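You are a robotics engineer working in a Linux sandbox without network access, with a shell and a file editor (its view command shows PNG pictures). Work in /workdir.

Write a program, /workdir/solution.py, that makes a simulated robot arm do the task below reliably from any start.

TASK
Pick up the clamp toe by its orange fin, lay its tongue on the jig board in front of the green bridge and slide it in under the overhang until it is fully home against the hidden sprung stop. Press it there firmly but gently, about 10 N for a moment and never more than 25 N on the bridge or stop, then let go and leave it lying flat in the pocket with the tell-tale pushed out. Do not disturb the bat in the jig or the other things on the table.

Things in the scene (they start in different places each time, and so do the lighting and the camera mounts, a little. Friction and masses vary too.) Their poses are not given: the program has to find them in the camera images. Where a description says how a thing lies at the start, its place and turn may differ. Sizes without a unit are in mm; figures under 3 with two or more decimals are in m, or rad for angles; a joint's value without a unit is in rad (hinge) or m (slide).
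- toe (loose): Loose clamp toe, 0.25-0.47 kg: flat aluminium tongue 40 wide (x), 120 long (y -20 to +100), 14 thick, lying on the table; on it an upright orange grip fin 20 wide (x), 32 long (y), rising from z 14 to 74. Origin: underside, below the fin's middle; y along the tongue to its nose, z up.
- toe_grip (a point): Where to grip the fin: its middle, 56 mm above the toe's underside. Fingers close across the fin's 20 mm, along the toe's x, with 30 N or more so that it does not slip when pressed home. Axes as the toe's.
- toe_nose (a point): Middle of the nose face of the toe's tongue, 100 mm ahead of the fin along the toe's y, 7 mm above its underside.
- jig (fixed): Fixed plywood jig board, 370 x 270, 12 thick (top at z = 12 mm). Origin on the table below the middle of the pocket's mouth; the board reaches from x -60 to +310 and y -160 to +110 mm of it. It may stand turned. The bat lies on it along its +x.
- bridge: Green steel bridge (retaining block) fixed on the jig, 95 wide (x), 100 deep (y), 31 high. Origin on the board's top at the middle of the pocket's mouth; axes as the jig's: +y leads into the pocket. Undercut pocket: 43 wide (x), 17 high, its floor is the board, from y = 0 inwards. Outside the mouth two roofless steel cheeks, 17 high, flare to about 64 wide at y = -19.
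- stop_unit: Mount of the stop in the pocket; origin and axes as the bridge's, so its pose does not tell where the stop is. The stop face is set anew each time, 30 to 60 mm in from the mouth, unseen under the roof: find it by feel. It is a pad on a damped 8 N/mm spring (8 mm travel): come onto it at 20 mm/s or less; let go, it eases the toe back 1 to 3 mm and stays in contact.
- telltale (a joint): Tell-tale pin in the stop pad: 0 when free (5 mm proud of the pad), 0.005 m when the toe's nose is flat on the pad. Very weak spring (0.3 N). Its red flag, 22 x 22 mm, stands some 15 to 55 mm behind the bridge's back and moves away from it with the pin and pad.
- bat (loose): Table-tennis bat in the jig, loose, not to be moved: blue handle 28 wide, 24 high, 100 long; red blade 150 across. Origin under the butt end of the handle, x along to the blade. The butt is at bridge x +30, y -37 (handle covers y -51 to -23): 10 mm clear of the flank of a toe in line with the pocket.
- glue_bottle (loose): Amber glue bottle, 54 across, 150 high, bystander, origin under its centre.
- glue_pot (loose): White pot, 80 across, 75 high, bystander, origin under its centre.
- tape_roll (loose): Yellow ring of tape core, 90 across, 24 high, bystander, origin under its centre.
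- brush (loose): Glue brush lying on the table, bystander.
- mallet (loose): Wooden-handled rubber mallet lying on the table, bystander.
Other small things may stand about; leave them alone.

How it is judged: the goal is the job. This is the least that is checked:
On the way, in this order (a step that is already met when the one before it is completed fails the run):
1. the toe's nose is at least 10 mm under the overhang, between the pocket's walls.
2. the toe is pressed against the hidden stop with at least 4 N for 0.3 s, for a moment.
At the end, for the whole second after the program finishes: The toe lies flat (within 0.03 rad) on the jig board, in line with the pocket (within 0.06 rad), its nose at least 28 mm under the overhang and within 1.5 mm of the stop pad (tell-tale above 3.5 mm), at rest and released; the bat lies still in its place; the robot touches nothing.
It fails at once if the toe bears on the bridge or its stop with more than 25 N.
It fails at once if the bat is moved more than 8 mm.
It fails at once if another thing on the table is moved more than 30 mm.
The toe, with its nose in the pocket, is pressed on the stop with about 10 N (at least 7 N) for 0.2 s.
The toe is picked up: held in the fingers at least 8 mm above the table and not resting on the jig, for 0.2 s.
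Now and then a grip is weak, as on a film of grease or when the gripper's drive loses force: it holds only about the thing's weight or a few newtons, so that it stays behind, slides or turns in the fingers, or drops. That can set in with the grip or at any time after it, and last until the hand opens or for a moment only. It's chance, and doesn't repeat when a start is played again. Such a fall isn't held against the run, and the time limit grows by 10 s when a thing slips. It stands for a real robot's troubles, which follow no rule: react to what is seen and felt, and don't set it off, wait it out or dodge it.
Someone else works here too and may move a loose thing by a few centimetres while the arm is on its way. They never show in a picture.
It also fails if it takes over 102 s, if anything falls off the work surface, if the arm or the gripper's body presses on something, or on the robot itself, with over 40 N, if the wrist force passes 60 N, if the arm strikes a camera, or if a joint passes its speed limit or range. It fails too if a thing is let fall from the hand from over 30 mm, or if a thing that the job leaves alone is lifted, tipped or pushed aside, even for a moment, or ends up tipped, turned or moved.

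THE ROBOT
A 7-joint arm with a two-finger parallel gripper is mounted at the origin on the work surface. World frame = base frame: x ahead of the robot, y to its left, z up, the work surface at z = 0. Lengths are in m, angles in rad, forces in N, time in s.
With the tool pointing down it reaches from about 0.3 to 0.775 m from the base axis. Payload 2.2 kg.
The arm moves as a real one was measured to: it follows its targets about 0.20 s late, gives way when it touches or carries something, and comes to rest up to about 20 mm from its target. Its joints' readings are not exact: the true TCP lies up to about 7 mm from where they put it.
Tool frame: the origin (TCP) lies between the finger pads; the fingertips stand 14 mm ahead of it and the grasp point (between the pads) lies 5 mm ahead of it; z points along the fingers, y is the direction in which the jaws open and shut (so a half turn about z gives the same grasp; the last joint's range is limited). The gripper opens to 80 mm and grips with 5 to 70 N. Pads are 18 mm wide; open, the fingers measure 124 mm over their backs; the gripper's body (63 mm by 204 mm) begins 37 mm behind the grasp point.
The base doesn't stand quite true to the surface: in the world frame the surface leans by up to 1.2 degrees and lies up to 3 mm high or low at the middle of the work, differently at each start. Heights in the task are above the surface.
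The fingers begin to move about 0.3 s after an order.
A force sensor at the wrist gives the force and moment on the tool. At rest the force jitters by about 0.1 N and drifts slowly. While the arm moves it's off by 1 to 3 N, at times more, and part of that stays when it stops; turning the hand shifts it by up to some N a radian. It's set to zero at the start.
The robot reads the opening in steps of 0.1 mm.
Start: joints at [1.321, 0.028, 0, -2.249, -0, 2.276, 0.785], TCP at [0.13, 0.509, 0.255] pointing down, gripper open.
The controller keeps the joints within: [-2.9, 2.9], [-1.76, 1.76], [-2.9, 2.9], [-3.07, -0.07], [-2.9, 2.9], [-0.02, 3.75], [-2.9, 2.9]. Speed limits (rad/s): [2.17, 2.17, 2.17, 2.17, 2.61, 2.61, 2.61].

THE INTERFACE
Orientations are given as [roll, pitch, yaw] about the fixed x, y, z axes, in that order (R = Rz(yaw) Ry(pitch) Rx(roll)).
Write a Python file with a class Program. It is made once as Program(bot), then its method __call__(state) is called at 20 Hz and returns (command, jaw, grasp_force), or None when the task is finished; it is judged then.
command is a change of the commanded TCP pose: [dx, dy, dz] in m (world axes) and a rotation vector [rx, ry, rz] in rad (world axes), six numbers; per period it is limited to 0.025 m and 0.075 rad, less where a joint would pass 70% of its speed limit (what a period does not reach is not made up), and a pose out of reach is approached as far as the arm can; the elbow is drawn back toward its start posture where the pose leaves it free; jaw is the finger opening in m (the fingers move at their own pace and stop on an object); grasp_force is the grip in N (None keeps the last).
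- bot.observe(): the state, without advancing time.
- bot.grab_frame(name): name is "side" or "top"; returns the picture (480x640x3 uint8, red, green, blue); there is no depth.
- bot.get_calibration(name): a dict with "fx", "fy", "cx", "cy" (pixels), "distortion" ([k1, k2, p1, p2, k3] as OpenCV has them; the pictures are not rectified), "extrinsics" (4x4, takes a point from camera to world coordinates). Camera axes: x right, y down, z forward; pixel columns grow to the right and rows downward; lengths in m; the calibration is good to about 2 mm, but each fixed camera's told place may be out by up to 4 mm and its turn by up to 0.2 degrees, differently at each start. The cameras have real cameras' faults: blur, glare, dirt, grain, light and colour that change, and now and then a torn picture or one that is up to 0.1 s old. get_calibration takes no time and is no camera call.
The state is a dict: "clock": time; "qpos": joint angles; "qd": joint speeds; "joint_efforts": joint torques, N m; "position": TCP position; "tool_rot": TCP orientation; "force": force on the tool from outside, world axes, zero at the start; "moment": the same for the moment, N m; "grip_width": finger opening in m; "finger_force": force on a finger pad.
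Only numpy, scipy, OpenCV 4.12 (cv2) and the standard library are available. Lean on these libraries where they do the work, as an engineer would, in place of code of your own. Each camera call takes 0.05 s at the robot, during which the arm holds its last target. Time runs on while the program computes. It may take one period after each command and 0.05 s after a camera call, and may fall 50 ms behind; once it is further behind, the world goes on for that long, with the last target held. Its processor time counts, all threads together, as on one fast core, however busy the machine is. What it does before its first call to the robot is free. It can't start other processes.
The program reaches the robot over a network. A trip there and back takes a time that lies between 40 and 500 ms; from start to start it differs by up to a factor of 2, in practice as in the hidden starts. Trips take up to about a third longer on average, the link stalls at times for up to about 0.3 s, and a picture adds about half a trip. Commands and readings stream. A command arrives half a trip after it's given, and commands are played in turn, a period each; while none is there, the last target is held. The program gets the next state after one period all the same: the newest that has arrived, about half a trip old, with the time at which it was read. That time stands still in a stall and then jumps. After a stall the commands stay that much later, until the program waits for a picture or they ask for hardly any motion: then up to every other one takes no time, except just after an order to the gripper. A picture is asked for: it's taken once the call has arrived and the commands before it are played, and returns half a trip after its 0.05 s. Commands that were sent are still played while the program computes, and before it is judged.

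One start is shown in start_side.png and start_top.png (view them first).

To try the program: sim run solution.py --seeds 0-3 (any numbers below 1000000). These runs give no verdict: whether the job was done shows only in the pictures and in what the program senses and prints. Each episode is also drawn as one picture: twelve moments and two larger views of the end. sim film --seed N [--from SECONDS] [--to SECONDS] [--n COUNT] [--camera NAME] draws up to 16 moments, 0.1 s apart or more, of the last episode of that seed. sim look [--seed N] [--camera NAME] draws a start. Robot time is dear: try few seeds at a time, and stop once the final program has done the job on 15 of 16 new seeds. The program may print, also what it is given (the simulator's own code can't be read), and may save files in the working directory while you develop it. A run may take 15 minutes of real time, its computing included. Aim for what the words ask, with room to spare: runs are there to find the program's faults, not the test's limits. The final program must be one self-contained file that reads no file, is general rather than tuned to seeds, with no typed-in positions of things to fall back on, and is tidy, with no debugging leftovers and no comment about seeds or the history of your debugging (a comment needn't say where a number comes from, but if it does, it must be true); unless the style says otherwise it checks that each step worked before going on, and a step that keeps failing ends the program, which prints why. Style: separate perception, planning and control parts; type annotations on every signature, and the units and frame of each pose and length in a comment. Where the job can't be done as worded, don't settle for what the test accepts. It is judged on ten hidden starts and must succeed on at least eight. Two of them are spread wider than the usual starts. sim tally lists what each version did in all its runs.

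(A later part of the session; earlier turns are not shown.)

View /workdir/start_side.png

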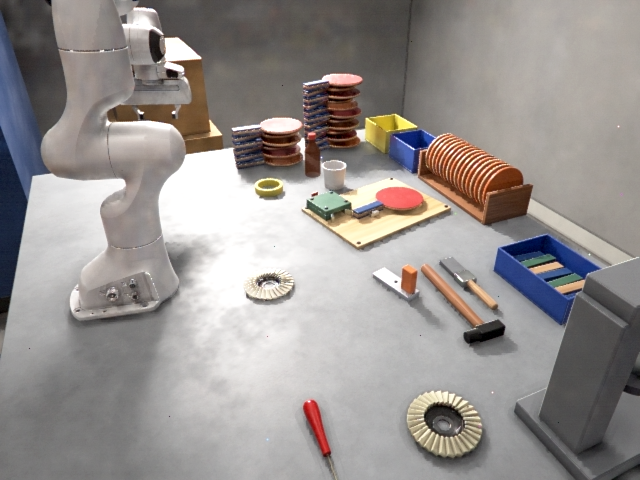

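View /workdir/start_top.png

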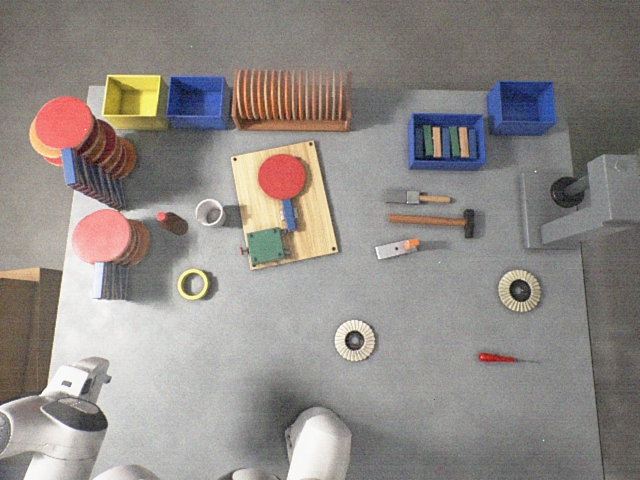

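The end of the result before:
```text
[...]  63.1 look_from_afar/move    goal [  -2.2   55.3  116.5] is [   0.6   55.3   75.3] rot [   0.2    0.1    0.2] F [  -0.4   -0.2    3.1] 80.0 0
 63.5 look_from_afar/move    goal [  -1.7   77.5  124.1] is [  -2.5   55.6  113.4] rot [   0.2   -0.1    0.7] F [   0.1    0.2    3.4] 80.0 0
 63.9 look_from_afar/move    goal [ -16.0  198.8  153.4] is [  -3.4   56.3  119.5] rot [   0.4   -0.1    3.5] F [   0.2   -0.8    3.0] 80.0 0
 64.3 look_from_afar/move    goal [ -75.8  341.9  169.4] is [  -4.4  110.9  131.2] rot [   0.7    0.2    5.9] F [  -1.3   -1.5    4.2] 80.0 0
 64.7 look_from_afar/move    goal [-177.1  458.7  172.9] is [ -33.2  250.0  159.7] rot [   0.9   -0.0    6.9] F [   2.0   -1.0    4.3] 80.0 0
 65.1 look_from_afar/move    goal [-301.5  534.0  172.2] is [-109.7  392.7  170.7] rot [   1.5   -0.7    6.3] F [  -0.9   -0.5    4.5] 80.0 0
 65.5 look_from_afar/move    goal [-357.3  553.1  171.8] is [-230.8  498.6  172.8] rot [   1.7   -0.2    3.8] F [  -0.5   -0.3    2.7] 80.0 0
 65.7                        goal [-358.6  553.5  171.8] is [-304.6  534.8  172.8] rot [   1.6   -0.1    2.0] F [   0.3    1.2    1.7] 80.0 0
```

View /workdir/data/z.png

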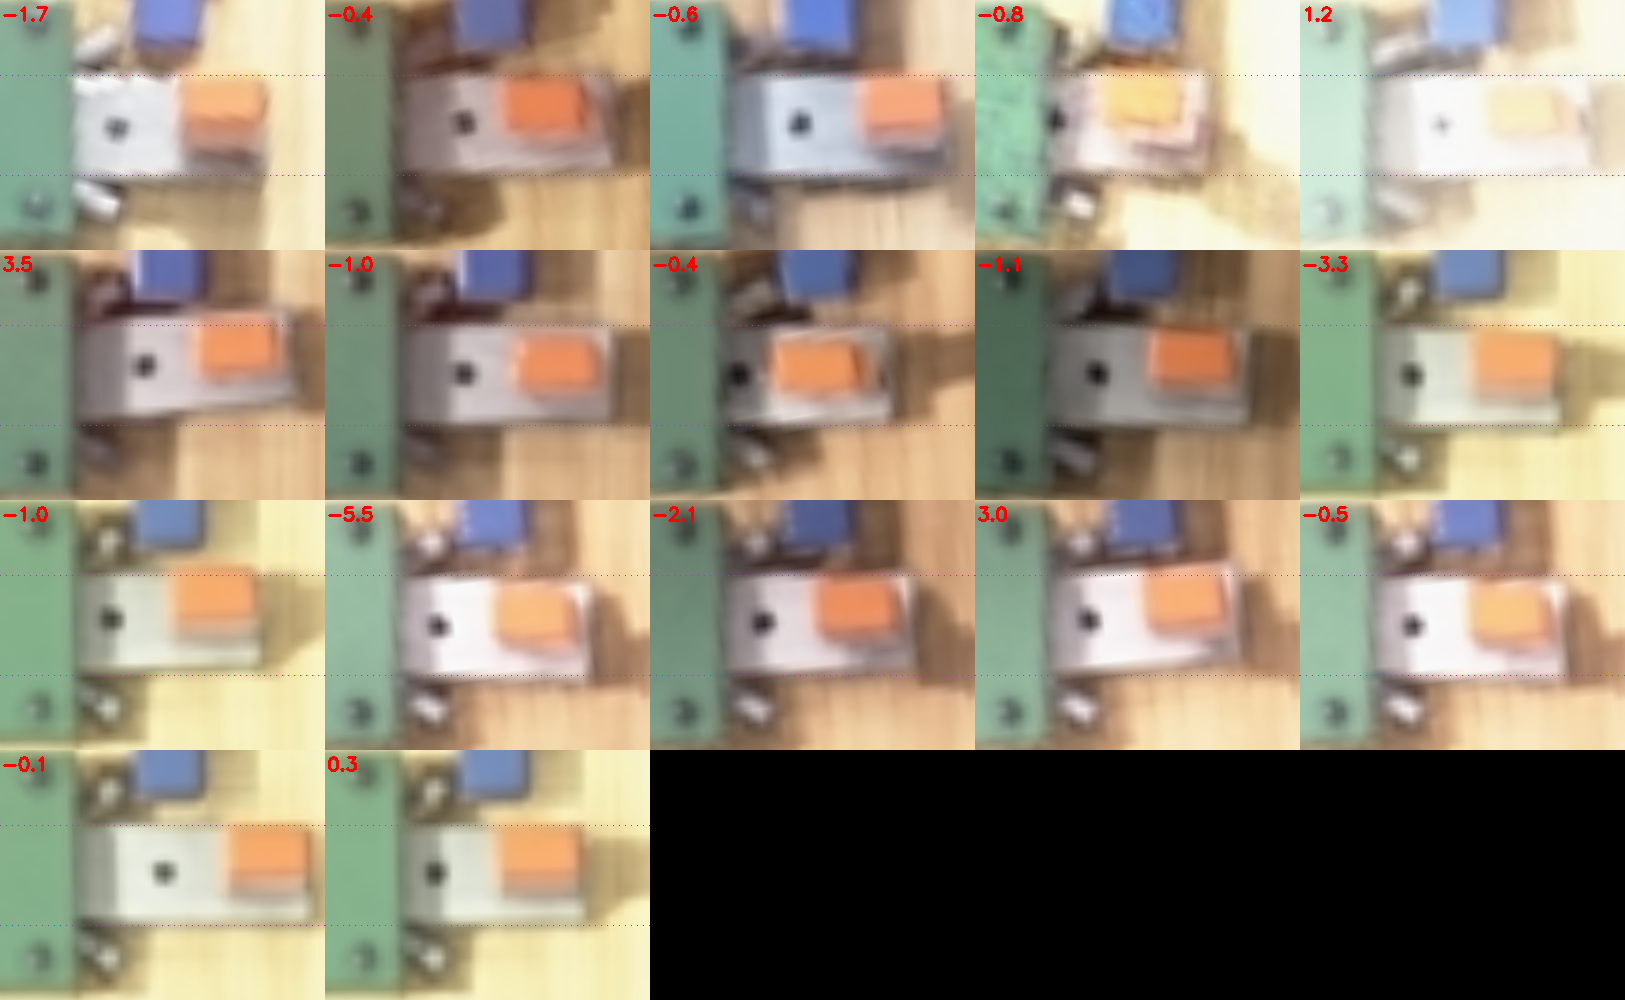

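```bash
cd /workdir; awk 'length>120' solution.py; md5sum solution.py; sim run solution.py --seeds 200-203 | grep -v "drawn\|printed";  sim run solution.py --seeds 204-207 | grep -v "drawn\|printed"
```

```text
b00fc045482e594a8627a0bb024a5084  solution.py
seed 200: ran (78.44 s, 0.29 s of it while the program computed)
  peaks (forces smoothed over 0.04 s; joint_speed as a share of its limit): {'wrist_N': 11.79, 'joint_speed': 0.33}
    attempt 1 failed at 32.0 s: the toe touched 14 mm off the board's height: it has slipped
    pressed on the stop 42 mm in with 10.4 N
    done: the toe lies in the pocket, 0.019 rad askew, tell-tale 5.2 mm out
seed 201: ran (51.89 s, 0.3 s of it while the program computed)
  peaks (forces smoothed over 0.04 s; joint_speed as a share of its limit): {'wrist_N': 11.96, 'joint_speed': 0.38}
    pressed on the stop 49 mm in with 9.7 N
    done: the toe lies in the pocket, 0.001 rad askew, tell-tale 5.5 mm out
seed 202: ran (51.76 s, 0.51 s of it while the program computed)
  peaks (forces smoothed over 0.04 s; joint_speed as a share of its limit): {'wrist_N': 10.85, 'joint_speed': 0.37}
    pressed on the stop 58 mm in with 9.6 N
    done: the toe lies in the pocket, 0.009 rad askew, tell-tale 4.8 mm out
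seed 203: ran (51.62 s, 0.56 s of it while the program computed)
  peaks (forces smoothed over 0.04 s; joint_speed as a share of its limit): {'wrist_N': 12.42, 'joint_speed': 0.34}; upsets: ['toe was moved 23 mm at 4.8 s']
    pressed on the stop 45 mm in with 9.9 N
    done: the toe lies in the pocket, -0.015 rad askew, tell-tale 4.8 mm out
4 run
seed 204: ran (48.96 s, 0.41 s of it while the program computed)
  peaks (forces smoothed over 0.04 s; joint_speed as a share of its limit): {'wrist_N': 12.24, 'joint_speed': 0.35}
    pressed on the stop 41 mm in with 10.5 N
    done: the toe lies in the pocket, 0.004 rad askew, tell-tale 5.2 mm out
seed 205: ran (50.81 s, 0.61 s of it while the program computed)
  peaks (forces smoothed over 0.04 s; joint_speed as a share of its limit): {'wrist_N': 11.33, 'joint_speed': 0.36}; upsets: ['toe was moved 21 mm at 5.0 s']
    pressed on the stop 38 mm in with 9.7 N
    done: the toe lies in the pocket, -0.001 rad askew, tell-tale 4.2 mm out
seed 206: ran (54.41 s, 0.42 s of it while the program computed)
  peaks (forces smoothed over 0.04 s; joint_speed as a share of its limit): {'wrist_N': 11.67, 'joint_speed': 0.38}; upsets: ['toe was moved 22 mm at 5.4 s']
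    pressed on the stop 61 mm in with 10.2 N
    done: the toe lies in the pocket, -0.007 rad askew, tell-tale 4.5 mm out
seed 207: ran (51.16 s, 0.32 s of it while the program computed)
  peaks (forces smoothed over 0.04 s; joint_speed as a share of its limit): {'wrist_N': 15.36, 'joint_speed': 0.36}; upsets: ['toe was moved 16 mm at 4.7 s']
    pressed on the stop 51 mm in with 10.1 N
    done: the toe lies in the pocket, -0.014 rad askew, tell-tale 5.2 mm out
4 run
```

```bash
cd /workdir; sim run solution.py --seeds 208-211 | grep -v "drawn\|printed";  sim run solution.py --seeds 212-215 | grep -v "printed"; sim tally | tail -8
```

```text
seed 208: ran (68.98 s, 0.97 s of it while the program computed)
  peaks (forces smoothed over 0.04 s; joint_speed as a share of its limit): {'wrist_N': 12.06, 'joint_speed': 0.48}
    attempt 1 failed at 25.3 s: the toe touched 6 mm off the board's height: it has slipped
    pressed on the stop 61 mm in with 10.3 N
    done: the toe lies in the pocket, 0.015 rad askew, tell-tale 4.8 mm out
seed 209: ran (47.28 s, 0.51 s of it while the program computed)
  peaks (forces smoothed over 0.04 s; joint_speed as a share of its limit): {'wrist_N': 12.57, 'joint_speed': 0.42}
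    pressed on the stop 58 mm in with 10.3 N
    done: the toe lies in the pocket, -0.002 rad askew, tell-tale 5.0 mm out
seed 210: ran (50.43 s, 0.54 s of it while the program computed)
  peaks (forces smoothed over 0.04 s; joint_speed as a share of its limit): {'wrist_N': 11.16, 'joint_speed': 0.38}; upsets: ['toe was moved 23 mm at 4.9 s']
    pressed on the stop 49 mm in with 9.6 N
    done: the toe lies in the pocket, -0.004 rad askew, tell-tale 5.5 mm out
seed 211: ran (76.71 s, 0.78 s of it while the program computed)
  peaks (forces smoothed over 0.04 s; joint_speed as a share of its limit): {'wrist_N': 12.07, 'joint_speed': 0.41}; upsets: ['toe was moved 22 mm at 5.3 s']
    attempt 1 failed at 15.3 s: the grip has lost its force
    attempt 2 failed at 26.9 s: the grip has lost its force
    pressed on the stop 50 mm in with 11.1 N
    done: the toe lies in the pocket, 0.012 rad askew, tell-tale 4.0 mm out
4 run
seed 212: ran (48.67 s, 0.32 s of it while the program computed)
  peaks (forces smoothed over 0.04 s; joint_speed as a share of its limit): {'wrist_N': 12.16, 'joint_speed': 0.46}
    pressed on the stop 53 mm in with 10.3 N
    done: the toe lies in the pocket, 0.005 rad askew, tell-tale 4.8 mm out
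seed 213: ran (50.34 s, 0.38 s of it while the program computed)
  peaks (forces smoothed over 0.04 s; joint_speed as a share of its limit): {'wrist_N': 12.01, 'joint_speed': 0.41}
    pressed on the stop 38 mm in with 9.5 N
    done: the toe lies in the pocket, 0.012 rad askew, tell-tale 4.8 mm out
seed 214: ran (81.22 s, 0.53 s of it while the program computed)
  peaks (forces smoothed over 0.04 s; joint_speed as a share of its limit): {'wrist_N': 11.61, 'joint_speed': 0.42}; upsets: ['toe was moved 24 mm at 4.6 s']
    attempt 1 failed at 27.6 s: the toe touched 7 mm off the board's height: it has slipped
    attempt 2 failed at 40.5 s: the grip has lost its force
    pressed on the stop 34 mm in with 10.2 N
    done: the toe lies in the pocket, -0.014 rad askew, tell-tale 4.5 mm out
seed 215: ran (52.18 s, 0.56 s of it while the program computed)
  peaks (forces smoothed over 0.04 s; joint_speed as a share of its limit): {'wrist_N': 12.04, 'joint_speed': 0.39}; upsets: ['toe was moved 25 mm at 4.7 s']
    pressed on the stop 50 mm in with 9.8 N
    done: the toe lies in the pocket, 0.041 rad askew, tell-tale 4.8 mm out
seed 212 drawn, picture: /workdir/pics/film_53_212.png
seed 213 drawn, picture: /workdir/pics/film_53_213.png
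seed 214 drawn, picture: /workdir/pics/film_53_214.png
seed 215 drawn, picture: /workdir/pics/film_53_215.png
4 run
version 8, fault.py: 1 runs, on seeds 6; peak wrist force 12 N, highest fall 18 mm, largest shift of a thing to be left alone 0 mm
version 9, fault.py: 1 runs, on seeds 7; peak wrist force 14 N, highest fall 0 mm, largest shift of a thing to be left alone 0 mm
version 10, fault.py: 1 runs, on seeds 8; peak wrist force 14 N, highest fall 1 mm, largest shift of a thing to be left alone 0 mm
version 11, solution.py: 10 runs, on seeds 100-109; peak wrist force 13 N, highest fall 0 mm, largest shift of a thing to be left alone 0 mm
version 12, dev.py: 2 runs, on seeds 105,109; peak wrist force 13 N, highest fall 0 mm, largest shift of a thing to be left alone 0 mm
version 13, dev.py: 1 runs, on seeds 109; peak wrist force 14 N, highest fall 0 mm, largest shift of a thing to be left alone 0 mm
version 14, fault.py: 1 runs, on seeds 105; peak wrist force 12 N, highest fall 0 mm, largest shift of a thing to be left alone 0 mm
version 15, solution.py as it stands: 16 runs, on seeds 200-215; peak wrist force 15 N, highest fall 0 mm, largest shift of a thing to be left alone 0 mm
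```

View /workdir/pics/film_53_215.png

View /workdir/pics/film_53_214.png

```bash
cd /workdir; md5sum solution.py; grep -n -i "seed\|open(\|pickle\|debug" solution.py; python3 - <<'E'
import ast
t=ast.parse(open('/workdir/solution.py').read())
for n in ast.walk(t):
    if isinstance(n,ast.FunctionDef) and (n.returns is None or any(a.annotation is None and a.arg!='self' for a in n.args.args)): print('unannotated',n.name)
import re;s=open('/workdir/solution.py').read()
names=[n.name for n in ast.walk(t) if isinstance(n,(ast.FunctionDef,ast.ClassDef))]+re.findall(r'\b[A-Z][A-Z_]{2,}\b',s)
print('unused',{n for n in names if len(re.findall(r'\b'+n+r'\b',s))<2})
E
```

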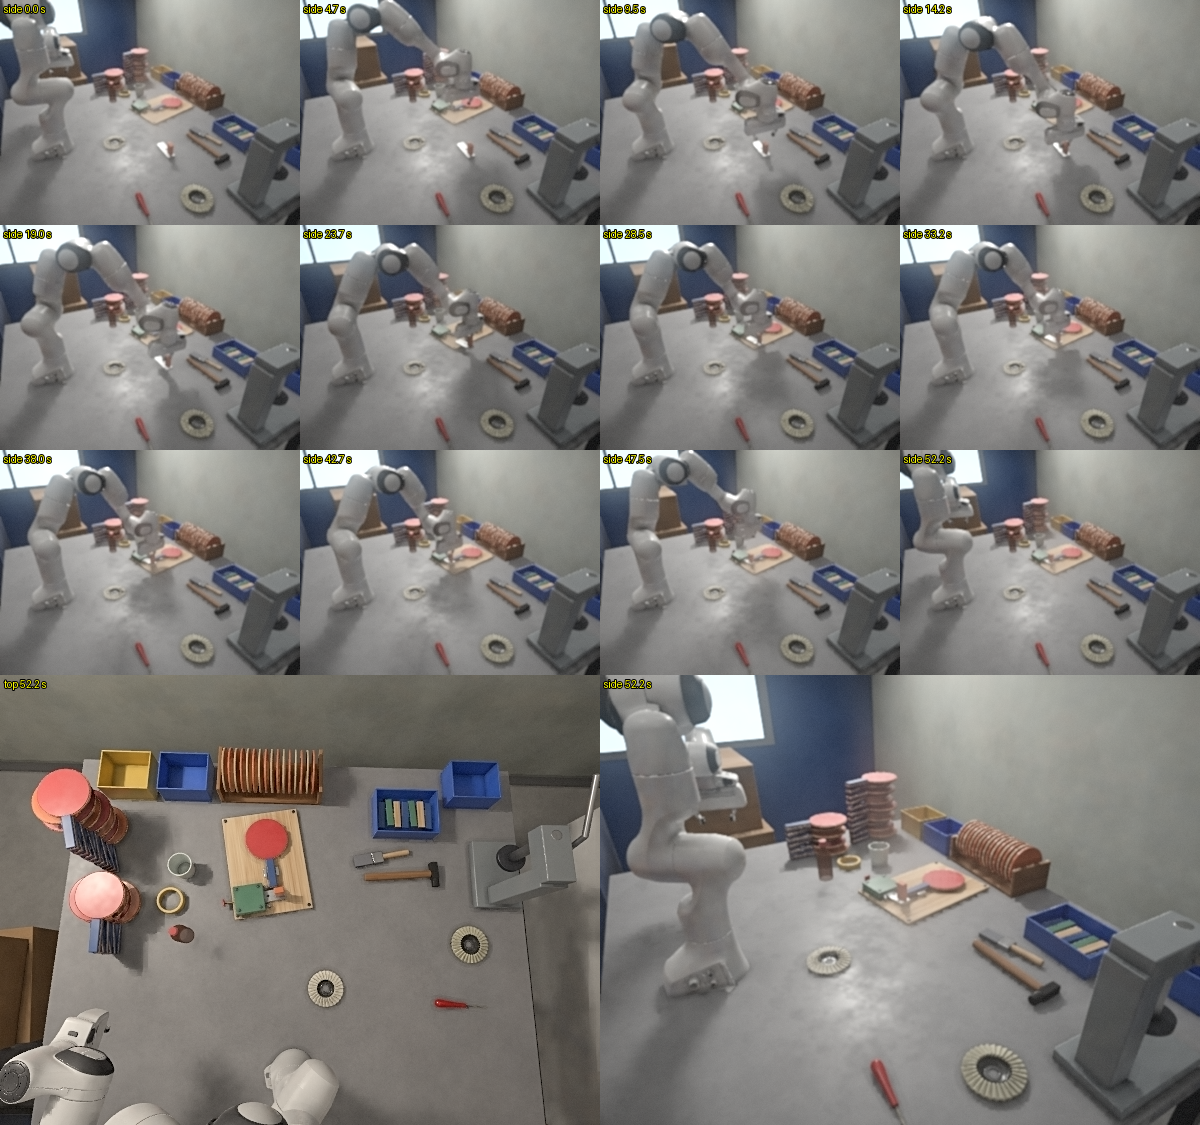

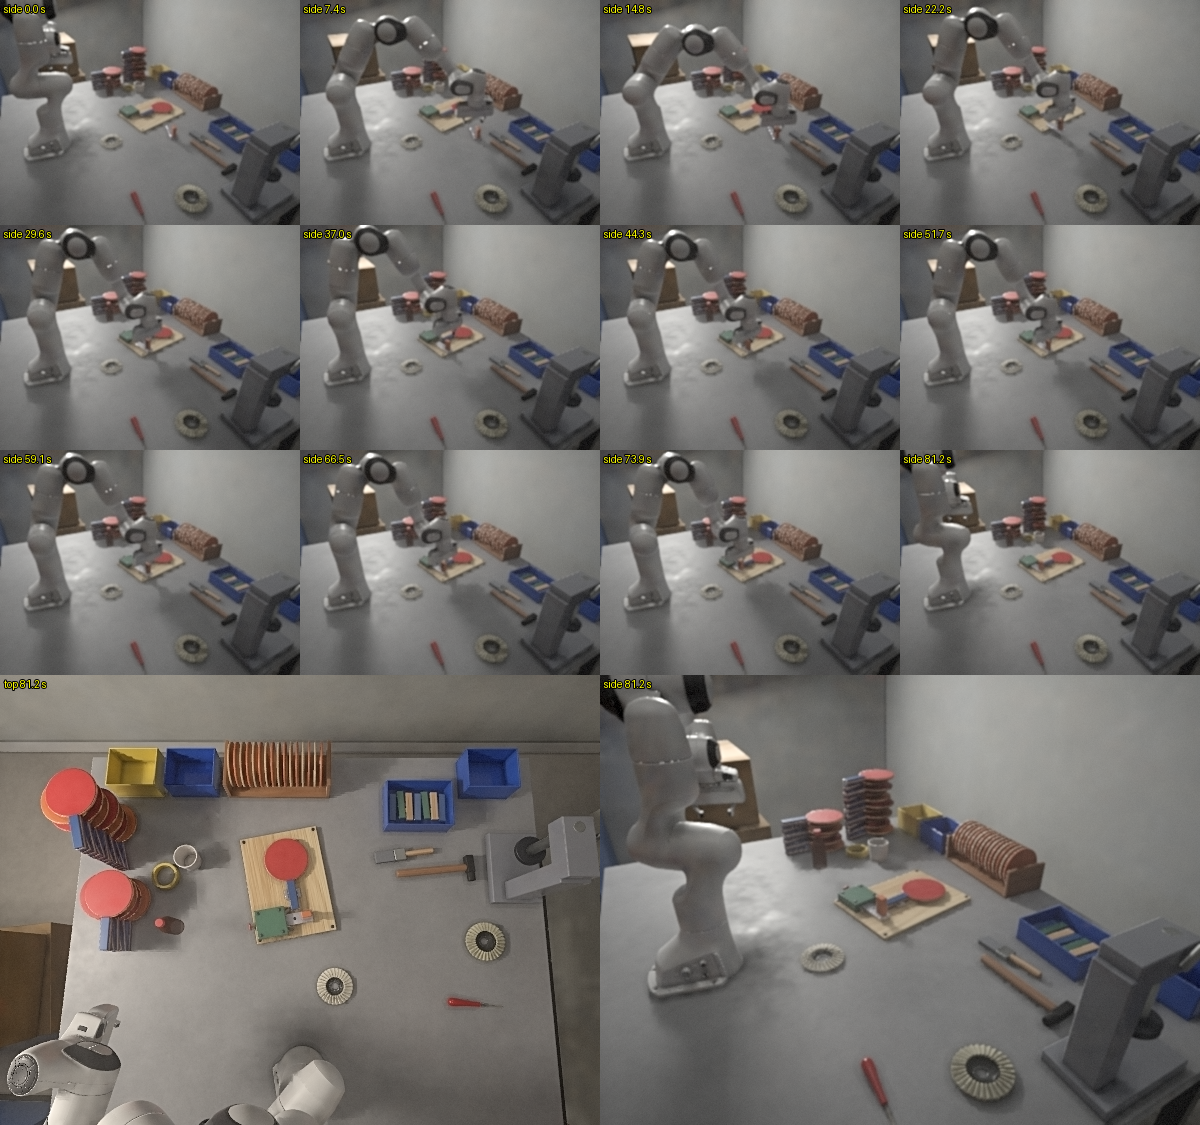

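```text
b00fc045482e594a8627a0bb024a5084  solution.py
unused {'INTER_LINEAR', '__call__', 'INTER_CUBIC', 'TM_CCOEFF_NORMED'}
```

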